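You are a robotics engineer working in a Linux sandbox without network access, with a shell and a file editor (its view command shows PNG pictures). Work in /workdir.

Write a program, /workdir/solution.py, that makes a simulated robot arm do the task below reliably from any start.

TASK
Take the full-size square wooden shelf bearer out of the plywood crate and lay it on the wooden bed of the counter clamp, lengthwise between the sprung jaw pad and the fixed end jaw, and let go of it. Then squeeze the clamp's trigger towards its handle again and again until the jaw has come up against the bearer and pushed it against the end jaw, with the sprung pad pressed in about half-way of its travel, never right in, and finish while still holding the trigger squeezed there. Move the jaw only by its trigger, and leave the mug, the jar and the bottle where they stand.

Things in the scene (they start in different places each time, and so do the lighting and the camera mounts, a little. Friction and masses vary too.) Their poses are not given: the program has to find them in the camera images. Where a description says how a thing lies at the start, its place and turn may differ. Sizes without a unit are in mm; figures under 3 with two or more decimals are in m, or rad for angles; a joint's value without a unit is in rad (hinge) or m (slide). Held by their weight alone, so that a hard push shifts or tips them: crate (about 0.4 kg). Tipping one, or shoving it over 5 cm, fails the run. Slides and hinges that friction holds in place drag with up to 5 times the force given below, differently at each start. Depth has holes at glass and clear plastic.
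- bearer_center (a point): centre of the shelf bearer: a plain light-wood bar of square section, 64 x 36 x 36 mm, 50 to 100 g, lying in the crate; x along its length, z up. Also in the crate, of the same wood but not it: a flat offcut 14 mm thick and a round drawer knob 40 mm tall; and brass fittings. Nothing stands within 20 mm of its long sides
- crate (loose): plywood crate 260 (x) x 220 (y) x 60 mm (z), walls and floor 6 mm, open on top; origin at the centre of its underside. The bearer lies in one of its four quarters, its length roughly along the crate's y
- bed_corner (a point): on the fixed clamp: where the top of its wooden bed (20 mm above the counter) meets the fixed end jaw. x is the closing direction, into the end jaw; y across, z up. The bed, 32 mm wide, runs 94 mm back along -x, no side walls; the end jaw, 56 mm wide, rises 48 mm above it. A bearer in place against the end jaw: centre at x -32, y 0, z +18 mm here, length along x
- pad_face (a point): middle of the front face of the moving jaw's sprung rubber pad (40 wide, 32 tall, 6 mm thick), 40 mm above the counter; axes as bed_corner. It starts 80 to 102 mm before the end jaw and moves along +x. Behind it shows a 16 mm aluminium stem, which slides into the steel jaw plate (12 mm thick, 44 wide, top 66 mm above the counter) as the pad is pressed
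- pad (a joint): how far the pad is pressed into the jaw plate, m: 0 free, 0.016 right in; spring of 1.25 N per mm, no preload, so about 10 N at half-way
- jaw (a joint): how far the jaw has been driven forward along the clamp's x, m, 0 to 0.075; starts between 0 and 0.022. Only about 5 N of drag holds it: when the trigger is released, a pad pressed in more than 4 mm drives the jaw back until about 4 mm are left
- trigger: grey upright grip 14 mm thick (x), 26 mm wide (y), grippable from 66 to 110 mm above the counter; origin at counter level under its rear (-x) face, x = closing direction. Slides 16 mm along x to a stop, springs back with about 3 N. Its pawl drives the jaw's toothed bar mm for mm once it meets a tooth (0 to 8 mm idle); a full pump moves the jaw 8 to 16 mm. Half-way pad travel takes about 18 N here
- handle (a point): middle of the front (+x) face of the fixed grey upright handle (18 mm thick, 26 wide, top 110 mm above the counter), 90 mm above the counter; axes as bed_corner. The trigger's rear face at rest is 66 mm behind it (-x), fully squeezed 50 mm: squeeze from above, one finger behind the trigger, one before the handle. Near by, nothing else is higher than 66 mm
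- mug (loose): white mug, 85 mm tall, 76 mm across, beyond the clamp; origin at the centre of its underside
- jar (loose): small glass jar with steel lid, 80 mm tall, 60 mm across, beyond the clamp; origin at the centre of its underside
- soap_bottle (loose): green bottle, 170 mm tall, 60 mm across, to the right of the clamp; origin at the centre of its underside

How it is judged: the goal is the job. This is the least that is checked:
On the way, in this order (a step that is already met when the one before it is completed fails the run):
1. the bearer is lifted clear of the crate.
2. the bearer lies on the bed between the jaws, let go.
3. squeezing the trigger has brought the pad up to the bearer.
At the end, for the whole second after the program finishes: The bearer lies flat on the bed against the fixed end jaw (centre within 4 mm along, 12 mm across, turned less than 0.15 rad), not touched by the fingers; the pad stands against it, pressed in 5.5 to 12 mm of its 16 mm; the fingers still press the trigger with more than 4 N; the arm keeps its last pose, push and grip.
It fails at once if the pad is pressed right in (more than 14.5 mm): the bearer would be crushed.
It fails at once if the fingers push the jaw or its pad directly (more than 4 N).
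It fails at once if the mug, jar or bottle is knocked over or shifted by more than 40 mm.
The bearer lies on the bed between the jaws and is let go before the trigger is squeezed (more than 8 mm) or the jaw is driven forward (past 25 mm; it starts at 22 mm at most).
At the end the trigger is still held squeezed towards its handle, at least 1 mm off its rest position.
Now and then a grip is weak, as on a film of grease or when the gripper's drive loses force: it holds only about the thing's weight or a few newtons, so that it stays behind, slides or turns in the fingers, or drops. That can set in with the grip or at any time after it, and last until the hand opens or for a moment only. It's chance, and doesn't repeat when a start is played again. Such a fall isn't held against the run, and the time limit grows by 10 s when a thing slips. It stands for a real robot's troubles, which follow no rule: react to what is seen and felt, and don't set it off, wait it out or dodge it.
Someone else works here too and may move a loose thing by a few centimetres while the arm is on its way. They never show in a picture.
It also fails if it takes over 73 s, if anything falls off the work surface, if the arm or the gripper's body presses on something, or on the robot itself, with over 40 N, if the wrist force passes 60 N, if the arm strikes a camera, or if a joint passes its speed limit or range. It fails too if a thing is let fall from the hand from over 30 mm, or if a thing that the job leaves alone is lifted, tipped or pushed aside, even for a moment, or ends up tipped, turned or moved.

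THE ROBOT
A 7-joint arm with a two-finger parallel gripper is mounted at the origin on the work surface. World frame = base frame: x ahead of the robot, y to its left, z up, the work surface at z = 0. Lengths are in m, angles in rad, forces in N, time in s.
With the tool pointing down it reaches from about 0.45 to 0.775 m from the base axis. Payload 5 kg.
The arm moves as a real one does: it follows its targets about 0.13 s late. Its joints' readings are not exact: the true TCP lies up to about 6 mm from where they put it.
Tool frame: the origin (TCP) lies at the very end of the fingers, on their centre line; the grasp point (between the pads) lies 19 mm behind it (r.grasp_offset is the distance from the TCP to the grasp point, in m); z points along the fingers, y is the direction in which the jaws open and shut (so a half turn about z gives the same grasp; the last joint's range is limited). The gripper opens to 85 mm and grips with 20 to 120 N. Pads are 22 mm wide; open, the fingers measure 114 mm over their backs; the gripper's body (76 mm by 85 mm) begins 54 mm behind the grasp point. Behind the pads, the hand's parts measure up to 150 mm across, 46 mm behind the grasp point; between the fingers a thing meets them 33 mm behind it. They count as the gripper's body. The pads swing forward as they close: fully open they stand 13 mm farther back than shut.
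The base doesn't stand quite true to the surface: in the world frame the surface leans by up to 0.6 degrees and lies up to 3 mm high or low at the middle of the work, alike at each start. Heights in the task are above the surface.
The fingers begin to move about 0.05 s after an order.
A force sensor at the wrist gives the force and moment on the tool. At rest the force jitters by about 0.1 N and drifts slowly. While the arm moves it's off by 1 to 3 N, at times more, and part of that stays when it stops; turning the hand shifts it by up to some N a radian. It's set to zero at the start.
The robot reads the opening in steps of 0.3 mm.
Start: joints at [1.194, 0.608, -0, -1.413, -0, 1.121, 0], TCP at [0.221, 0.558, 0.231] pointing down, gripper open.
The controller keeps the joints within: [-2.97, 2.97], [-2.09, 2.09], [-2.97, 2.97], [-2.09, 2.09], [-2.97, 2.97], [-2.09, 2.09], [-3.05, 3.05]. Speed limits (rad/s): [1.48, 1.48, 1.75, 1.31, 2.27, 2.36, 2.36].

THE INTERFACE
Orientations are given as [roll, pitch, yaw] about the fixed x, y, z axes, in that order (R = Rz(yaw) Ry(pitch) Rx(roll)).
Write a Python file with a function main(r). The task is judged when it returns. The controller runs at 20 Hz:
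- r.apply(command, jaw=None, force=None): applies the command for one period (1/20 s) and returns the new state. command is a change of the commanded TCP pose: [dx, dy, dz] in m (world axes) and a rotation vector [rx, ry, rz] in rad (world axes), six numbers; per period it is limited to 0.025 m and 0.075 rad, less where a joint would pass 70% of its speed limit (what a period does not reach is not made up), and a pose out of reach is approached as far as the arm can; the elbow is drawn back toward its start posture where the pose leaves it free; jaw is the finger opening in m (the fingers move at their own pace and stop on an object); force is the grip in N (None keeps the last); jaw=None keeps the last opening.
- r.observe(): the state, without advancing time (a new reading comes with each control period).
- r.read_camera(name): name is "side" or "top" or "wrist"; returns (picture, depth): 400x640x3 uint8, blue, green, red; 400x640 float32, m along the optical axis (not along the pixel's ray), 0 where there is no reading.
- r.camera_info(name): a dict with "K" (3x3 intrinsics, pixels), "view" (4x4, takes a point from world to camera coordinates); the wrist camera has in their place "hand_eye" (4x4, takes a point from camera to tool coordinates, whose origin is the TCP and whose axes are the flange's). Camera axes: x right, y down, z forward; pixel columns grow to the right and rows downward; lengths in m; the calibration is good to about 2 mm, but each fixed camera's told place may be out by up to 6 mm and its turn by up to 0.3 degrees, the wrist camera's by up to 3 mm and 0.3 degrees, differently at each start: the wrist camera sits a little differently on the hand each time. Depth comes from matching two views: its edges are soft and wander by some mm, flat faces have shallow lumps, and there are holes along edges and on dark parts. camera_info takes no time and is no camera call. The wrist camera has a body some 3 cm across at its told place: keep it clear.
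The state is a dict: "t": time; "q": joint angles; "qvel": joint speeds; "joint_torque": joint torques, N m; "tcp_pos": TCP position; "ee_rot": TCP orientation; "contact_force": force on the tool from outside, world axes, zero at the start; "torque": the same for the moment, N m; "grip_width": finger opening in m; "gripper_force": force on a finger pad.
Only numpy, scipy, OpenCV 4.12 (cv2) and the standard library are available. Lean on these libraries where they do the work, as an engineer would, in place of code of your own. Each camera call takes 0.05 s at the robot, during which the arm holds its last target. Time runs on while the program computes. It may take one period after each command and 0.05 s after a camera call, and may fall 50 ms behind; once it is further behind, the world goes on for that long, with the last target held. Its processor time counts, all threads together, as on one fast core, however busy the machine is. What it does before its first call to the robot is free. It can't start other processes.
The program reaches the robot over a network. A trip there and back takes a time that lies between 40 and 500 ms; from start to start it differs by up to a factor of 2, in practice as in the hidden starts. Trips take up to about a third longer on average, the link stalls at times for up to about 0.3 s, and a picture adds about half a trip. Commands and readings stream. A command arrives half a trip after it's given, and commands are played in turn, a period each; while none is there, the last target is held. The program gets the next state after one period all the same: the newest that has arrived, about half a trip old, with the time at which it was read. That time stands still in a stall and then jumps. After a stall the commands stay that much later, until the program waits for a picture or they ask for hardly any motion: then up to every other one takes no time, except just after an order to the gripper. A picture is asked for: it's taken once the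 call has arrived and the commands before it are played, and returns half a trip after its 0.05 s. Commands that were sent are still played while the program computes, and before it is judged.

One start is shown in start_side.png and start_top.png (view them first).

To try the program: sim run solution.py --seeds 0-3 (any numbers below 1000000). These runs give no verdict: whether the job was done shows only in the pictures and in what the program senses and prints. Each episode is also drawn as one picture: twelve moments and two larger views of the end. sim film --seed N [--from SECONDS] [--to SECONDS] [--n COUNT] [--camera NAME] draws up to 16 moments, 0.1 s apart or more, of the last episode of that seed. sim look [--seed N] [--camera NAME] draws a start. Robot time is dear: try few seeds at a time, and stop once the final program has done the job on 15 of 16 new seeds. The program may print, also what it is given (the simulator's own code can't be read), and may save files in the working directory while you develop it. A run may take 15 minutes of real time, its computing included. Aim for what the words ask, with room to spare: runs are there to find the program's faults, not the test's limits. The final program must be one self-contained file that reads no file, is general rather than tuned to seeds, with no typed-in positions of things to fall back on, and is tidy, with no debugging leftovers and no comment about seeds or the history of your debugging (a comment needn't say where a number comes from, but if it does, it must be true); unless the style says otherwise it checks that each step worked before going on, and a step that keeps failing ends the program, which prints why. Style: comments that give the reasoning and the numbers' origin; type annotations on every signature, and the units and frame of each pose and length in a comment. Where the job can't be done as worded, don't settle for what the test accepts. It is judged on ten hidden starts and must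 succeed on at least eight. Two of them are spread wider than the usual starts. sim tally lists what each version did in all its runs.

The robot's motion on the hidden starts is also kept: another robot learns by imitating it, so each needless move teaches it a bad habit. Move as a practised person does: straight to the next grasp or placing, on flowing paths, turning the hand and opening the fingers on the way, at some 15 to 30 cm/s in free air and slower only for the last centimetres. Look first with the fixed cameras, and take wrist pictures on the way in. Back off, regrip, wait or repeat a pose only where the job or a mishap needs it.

View /workdir/start_side.png

View /workdir/start_top.png

```bash
cd /workdir; ls -la; sim --help; sim run --help; sim look --help; sim film --help; nproc; python3 -V
```

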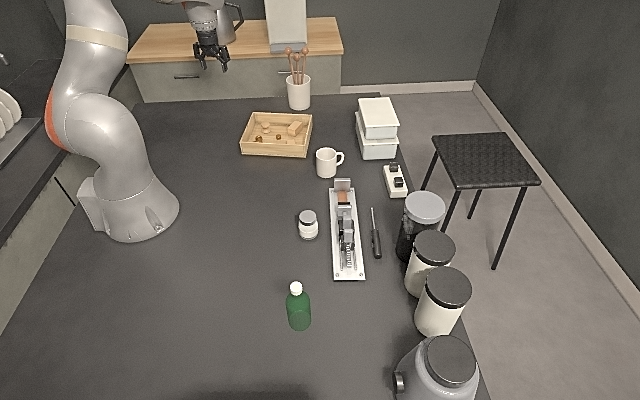

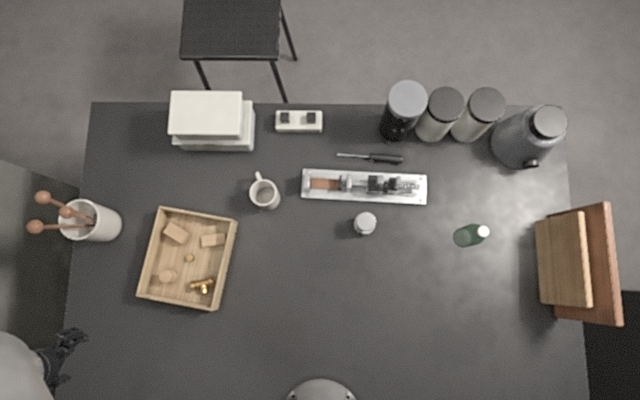

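```text
total 708
drwxr-xr-x  3 agent agent   4096 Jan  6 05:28 .
drwxr-xr-x 23 root  root    4096 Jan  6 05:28 ..
drwxr-xr-x  2 agent agent   4096 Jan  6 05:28 pics
-rw-r--r--  1 agent agent 370052 Jan  1  1970 start_side.png
-rw-r--r--  1 agent agent 337975 Jan  1  1970 start_top.png
usage: sim [-h] {run,look,film,tally} ...

positional arguments:
  {run,look,film,tally}

options:
  -h, --help            show this help message and exit
usage: sim run [-h] [--seeds SEEDS] [--film] program

positional arguments:
  program

options:
  -h, --help     show this help message and exit
  --seeds SEEDS
  --film
usage: sim look [-h] [--seed SEED] [--camera CAMERA]

options:
  -h, --help       show this help message and exit
  --seed SEED
  --camera CAMERA
usage: sim film [-h] [--seed SEED] [--from START] [--to STOP] [--n N]
                [--camera CAMERA]

options:
  -h, --help       show this help message and exit
  --seed SEED
  --from START
  --to STOP
  --n N
  --camera CAMERA
4
Python 3.13.15
```

```bash
cd /workdir; mkdir -p dev data; cat > dev/dump.py <<'E'
import numpy as np, pickle, os, time
def main(r):
    d={}
    s=r.observe(); print(s)
    for n in ("top","side","wrist"):
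        d[n]=r.read_camera(n); d[n+"_info"]=r.camera_info(n); print(n,r.observe()['t'],d[n+"_info"])
    d['s']=s
    print([a for a in dir(r) if not a.startswith('_')], r.grasp_offset)
    pickle.dump(d,open("/workdir/data/start_%d.pkl"%(time.time()*1000%1e9),"wb"))
E
sim run dev/dump.py --seeds 0-3; ls data pics; sim tally
```

```text
seed 0: ran (1.89 s)
  peaks (forces smoothed over 0.04 s; joint_speed as a share of its limit): {'wrist_N': 0.02, 'joint_speed': 0.0}
  printed:
    {'t': 0.0, 'q': array([ 1.19399733e+00,  6.07798715e-01,  5.16460980e-06, -1.41319851e+00,
           -7.85293800e-08,  1.12059422e+00,  4.95209183e-06]), 'qvel': array([-9.82964567e-04, -4.14415536e-04, -8.27839362e-04, -1.65122918e-04,
            4.34961570e-04,  9.41585185e-04,  7.38223054e-05]), 'joint_torque': array([ 2.76181996e-01, -5.84789421e+01, -2.83463437e-01,  2.37397590e+01,
           -6.20693776e-01,  3.15494074e-02,  1.58632188e-02]), 'tcp_pos': array([0.22076124, 0.55790027, 0.2313224 ]), 'ee_rot': array([-3.14158977e+00, -1.20962632e-06,  1.19399665e+00]), 'contact_force': array([0., 0., 0.]), 'torque': array([-0.00331631, -0.00214511, -0.00498826]), 'gripper_force': 0.0, 'grip_width': 0.08532000000000001}
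    top 0.1333 {'K': array([[402.67474781,   0.        , 324.59871562],
           [  0.        , 402.67474781, 207.46986652],
           [  0.        ,   0.        ,   1.        ]]), 'view': array([[-7.29256461e-03, -9.99972324e-01, -1.47330098e-03,
            -2.00484265e-02],
           [-9.80879700e-01,  7.43985143e-03, -1.94472782e-01,
             5.99145476e-01],
           [ 1.94478361e-01,  2.69256951e-05, -9.80906808e-01,
             1.10767906e+00],
           [ 0.00000000e+00,  0.00000000e+00,  0.00000000e+00,
             1.00000000e+00]])}
    side 0.3583 {'K': array([[357.27020633,   0.        , 316.50211631],
           [  0.        , 357.27020633, 193.5029936 ],
           [  0.        ,   0.        ,   1.        ]]), 'view': array([[ 0.99886894, -0.0458847 ,  0.01246763, -0.59661066],
           [-0.02276589, -0.69171996, -0.72180691,  0.05739837],
           [ 0.04174401,  0.72070666, -0.69198219,  1.18518579],
           [ 0.        ,  0.        ,  0.        ,  1.        ]])}
    wrist 0.5417 {'K': array([[360.77100677,   0.        , 322.68802247],
           [  0.        , 360.77100677, 193.0793453 ],
           [  0.        ,   0.        ,   1.        ]]), 'hand_eye': array([[ 3.67411450e-04, -9.60359403e-01, -2.78764565e-01,
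             7.13103445e-02],
           [ 9.99998438e-01, -1.29152990e-04,  1.76293628e-03,
            -1.38773216e-02],
           [-1.72905571e-03, -2.78764777e-01,  9.60357855e-01,
            -1.42750796e-01],
           [ 0.00000000e+00,  0.00000000e+00,  0.00000000e+00,
             1.00000000e+00]])}
    ['MotionError', 'apply', 'camera_info', 'grasp_offset', 'observe', 'read_camera'] 0.0187
seed 1: ran (1.82 s)
  peaks (forces smoothed over 0.04 s; joint_speed as a share of its limit): {'wrist_N': 0.02, 'joint_speed': 0.0}
  printed:
    {'t': 0.0, 'q': array([ 1.19400056e+00,  6.07801674e-01,  6.62139560e-07, -1.41320172e+00,
            8.33490322e-07,  1.12060276e+00, -1.42933107e-06]), 'qvel': array([-8.48132877e-04, -7.19913188e-05,  9.31301909e-04,  6.32534750e-04,
            5.50702001e-04,  2.41703449e-04,  3.37982163e-04]), 'joint_torque': array([ 2.78485348e-01, -5.84618030e+01, -2.75224034e-01,  2.37601612e+01,
           -6.05426459e-01,  3.81320329e-02,  1.55948662e-02]), 'tcp_pos': array([0.22075994, 0.55789599, 0.23131947]), 'ee_rot': array([-3.14159153e+00,  1.35024412e-05,  1.19400217e+00]), 'contact_force': array([0., 0., 0.]), 'torque': array([ 0.00492247, -0.01126238,  0.00333209]), 'gripper_force': 0.0, 'grip_width': 0.08532000000000001}
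    top 0.1333 {'K': array([[402.67474781,   0.        , 324.59871562],
           [  0.        , 402.67474781, 207.46986652],
           [  0.        ,   0.        ,   1.        ]]), 'view': array([[-0.01975911, -0.999773  , -0.00797036,  0.00273456],
           [-0.97906617,  0.02096391, -0.20245976,  0.59516252],
           [ 0.2025809 ,  0.00380308, -0.97925815,  1.12684922],
           [ 0.        ,  0.        ,  0.        ,  1.        ]])}
    side 0.2917 {'K': array([[357.27020633,   0.        , 316.50211631],
           [  0.        , 357.27020633, 193.5029936 ],
           [  0.        ,   0.        ,   1.        ]]), 'view': array([[ 0.99742298, -0.07036467, -0.0140077 , -0.59168529],
           [-0.05927316, -0.69816602, -0.71347804,  0.08498951],
           [ 0.04042395,  0.71246967, -0.70053756,  1.18638361],
           [ 0.        ,  0.        ,  0.        ,  1.        ]])}
    wrist 0.475 {'K': array([[360.77100677,   0.        , 322.68802247],
           [  0.        , 360.77100677, 193.0793453 ],
           [  0.        ,   0.        ,   1.        ]]), 'hand_eye': array([[ 3.67411450e-04, -9.60359403e-01, -2.78764565e-01,
             7.13103688e-02],
           [ 9.99998438e-01, -1.29152990e-04,  1.76293628e-03,
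            -1.38768343e-02],
           [-1.72905571e-03, -2.78764777e-01,  9.60357855e-01,
            -1.42753044e-01],
           [ 0.00000000e+00,  0.00000000e+00,  0.00000000e+00,
             1.00000000e+00]])}
    ['MotionError', 'apply', 'camera_info', 'grasp_offset', 'observe', 'read_camera'] 0.0187
seed 2: ran (1.82 s)
  peaks (forces smoothed over 0.04 s; joint_speed as a share of its limit): {'wrist_N': 0.02, 'joint_speed': 0.0}
  printed:
    {'t': 0.0, 'q': array([ 1.19400490e+00,  6.07801784e-01,  2.73859863e-06, -1.41319881e+00,
           -2.67907151e-06,  1.12060535e+00,  7.22290152e-07]), 'qvel': array([ 5.13851652e-04,  2.95892155e-04,  4.88342250e-04, -8.37320268e-04,
            4.36878931e-04, -2.28764795e-04,  5.29645301e-05]), 'joint_torque': array([ 2.75872799e-01, -5.84775348e+01, -3.00839814e-01,  2.37395720e+01,
           -6.15998329e-01,  3.27126155e-02, -2.67545673e-03]), 'tcp_pos': array([0.22075752, 0.55789758, 0.23132045]), 'ee_rot': array([3.14159181e+00, 1.32905134e-05, 1.19400759e+00]), 'contact_force': array([0., 0., 0.]), 'torque': array([ 0.00123971,  0.00646763, -0.00352251]), 'gripper_force': 0.0, 'grip_width': 0.08532000000000001}
    top 0.225 {'K': array([[402.67474781,   0.        , 324.59871562],
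           [  0.        , 402.67474781, 207.46986652],
           [  0.        ,   0.        ,   1.        ]]), 'view': array([[ 0.01418271, -0.99959124,  0.02482334, -0.03279888],
           [-0.98008371, -0.01881529, -0.19769144,  0.60168953],
           [ 0.19807769, -0.02152515, -0.97994995,  1.13237323],
           [ 0.        ,  0.        ,  0.        ,  1.        ]])}
    side 0.35 {'K': array([[357.27020633,   0.        , 316.50211631],
           [  0.        , 357.27020633, 193.5029936 ],
           [  0.        ,   0.        ,   1.        ]]), 'view': array([[ 0.99793851, -0.06176778,  0.01742029, -0.60889659],
           [-0.03226852, -0.71756063, -0.69574814,  0.05627313],
           [ 0.05547493,  0.69375174, -0.71807455,  1.19129837],
           [ 0.        ,  0.        ,  0.        ,  1.        ]])}
    wrist 0.4833 {'K': array([[360.77100677,   0.        , 322.68802247],
           [  0.        , 360.77100677, 193.0793453 ],
           [  0.        ,   0.        ,   1.        ]]), 'hand_eye': array([[ 3.67411450e-04, -9.60359403e-01, -2.78764565e-01,
             7.13080448e-02],
           [ 9.99998438e-01, -1.29152990e-04,  1.76293628e-03,
            -1.38773550e-02],
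           [-1.72905571e-03, -2.78764777e-01,  9.60357855e-01,
            -1.42755183e-01],
           [ 0.00000000e+00,  0.00000000e+00,  0.00000000e+00,
             1.00000000e+00]])}
    ['MotionError', 'apply', 'camera_info', 'grasp_offset', 'observe', 'read_camera'] 0.0187
seed 3: ran (1.81 s)
  peaks (forces smoothed over 0.04 s; joint_speed as a share of its limit): {'wrist_N': 0.02, 'joint_speed': 0.0}
  printed:
    {'t': 0.0, 'q': array([ 1.19400177e+00,  6.07801203e-01, -4.86036679e-07, -1.41319918e+00,
            5.17874750e-06,  1.12060106e+00,  1.74033713e-06]), 'qvel': array([ 3.25586260e-05,  4.77868049e-04, -2.46179509e-04, -6.22639941e-04,
           -9.83203634e-06, -1.01919825e-03, -6.72767944e-05]), 'joint_torque': array([ 2.93273481e-01, -5.84702158e+01, -2.91891665e-01,  2.37239197e+01,
           -6.16443915e-01,  4.26605949e-02,  1.91718753e-02]), 'tcp_pos': array([0.22075943, 0.5578981 , 0.23132067]), 'ee_rot': array([-3.14158827e+00,  8.78522070e-06,  1.19399738e+00]), 'contact_force': array([0., 0., 0.]), 'torque': array([-0.00327612, -0.00455439, -0.00696446]), 'gripper_force': 0.0, 'grip_width': 0.08532000000000001}
    top 0.125 {'K': array([[402.67474781,   0.        , 324.59871562],
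           [  0.        , 402.67474781, 207.46986652],
           [  0.        ,   0.        ,   1.        ]]), 'view': array([[ 0.02318151, -0.99968635, -0.00947684, -0.01101013],
           [-0.98548199, -0.02125531, -0.16844421,  0.58035059],
           [ 0.16818994,  0.01324405, -0.98566563,  1.14919631],
           [ 0.        ,  0.        ,  0.        ,  1.        ]])}
    side 0.3167 {'K': array([[357.27020633,   0.        , 316.50211631],
           [  0.        , 357.27020633, 193.5029936 ],
           [  0.        ,   0.        ,   1.        ]]), 'view': array([[ 0.99833181, -0.05592512,  0.01435224, -0.58465797],
           [-0.02895244, -0.69996687, -0.71358821,  0.06325953],
           [ 0.0499536 ,  0.71198228, -0.70041836,  1.16515996],
           [ 0.        ,  0.        ,  0.        ,  1.        ]])}
    wrist 0.4667 {'K': array([[360.77100677,   0.        , 322.68802247],
           [  0.        , 360.77100677, 193.0793453 ],
           [  0.        ,   0.        ,   1.        ]]), 'hand_eye': array([[ 3.67411450e-04, -9.60359403e-01, -2.78764565e-01,
             7.13093986e-02],
           [ 9.99998438e-01, -1.29152990e-04,  1.76293628e-03,
            -1.38774084e-02],
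           [-1.72905571e-03, -2.78764777e-01,  9.60357855e-01,
            -1.42752276e-01],
           [ 0.00000000e+00,  0.00000000e+00,  0.00000000e+00,
             1.00000000e+00]])}
    ['MotionError', 'apply', 'camera_info', 'grasp_offset', 'observe', 'read_camera'] 0.0187
4 run
data:
start_213367613.pkl
start_213367644.pkl
start_213367878.pkl
start_213367944.pkl

pics:
version 1, dev/dump.py: 4 runs, on seeds 0-3; peak wrist force 0 N, highest fall 0 mm, largest shift of a thing to be left alone 0 mm
The program as it stands hasn't run.
```

```bash
cd /workdir; cat > dev/ortho.py <<'E'
import numpy as np, pickle, glob, cv2
def cloud(im,K,T):
    d=im[1]; v,u=np.mgrid[:400,:640]
    P=np.stack([(u-K[0,2])/K[0,0]*d,(v-K[1,2])/K[1,1]*d,d],-1)
    return P@T[:3,:3].T+T[:3,3]
if __name__=="__main__":
  rows=[]
  for f in sorted(glob.glob('data/start_*.pkl')):
    d=pickle.load(open(f,'rb'))
    row=[]
    for n in('top','side'):
        i=d[n+'_info']; P=cloud(d[n],i['K'],np.linalg.inv(i['view']))
        z=cv2.applyColorMap(np.clip((P[...,2]+.01)/.13*255,0,255).astype('u1'),cv2.COLORMAP_TURBO); z[d[n][1]==0]=0
        sl=(slice(110,340),slice(110,510)) if n=='top' else (slice(90,320),slice(210,410))
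        row+=[d[n][0][sl],z[sl]]
    rows.append(np.hstack(row))
  cv2.imwrite('pics/a.png',cv2.resize(np.vstack(rows),None,fx=1.6,fy=1.6,interpolation=cv2.INTER_CUBIC))
  cv2.imwrite('pics/b.png',d['wrist'][0])
E
python3 dev/ortho.py
```

View /workdir/pics/a.png

View /workdir/pics/b.png

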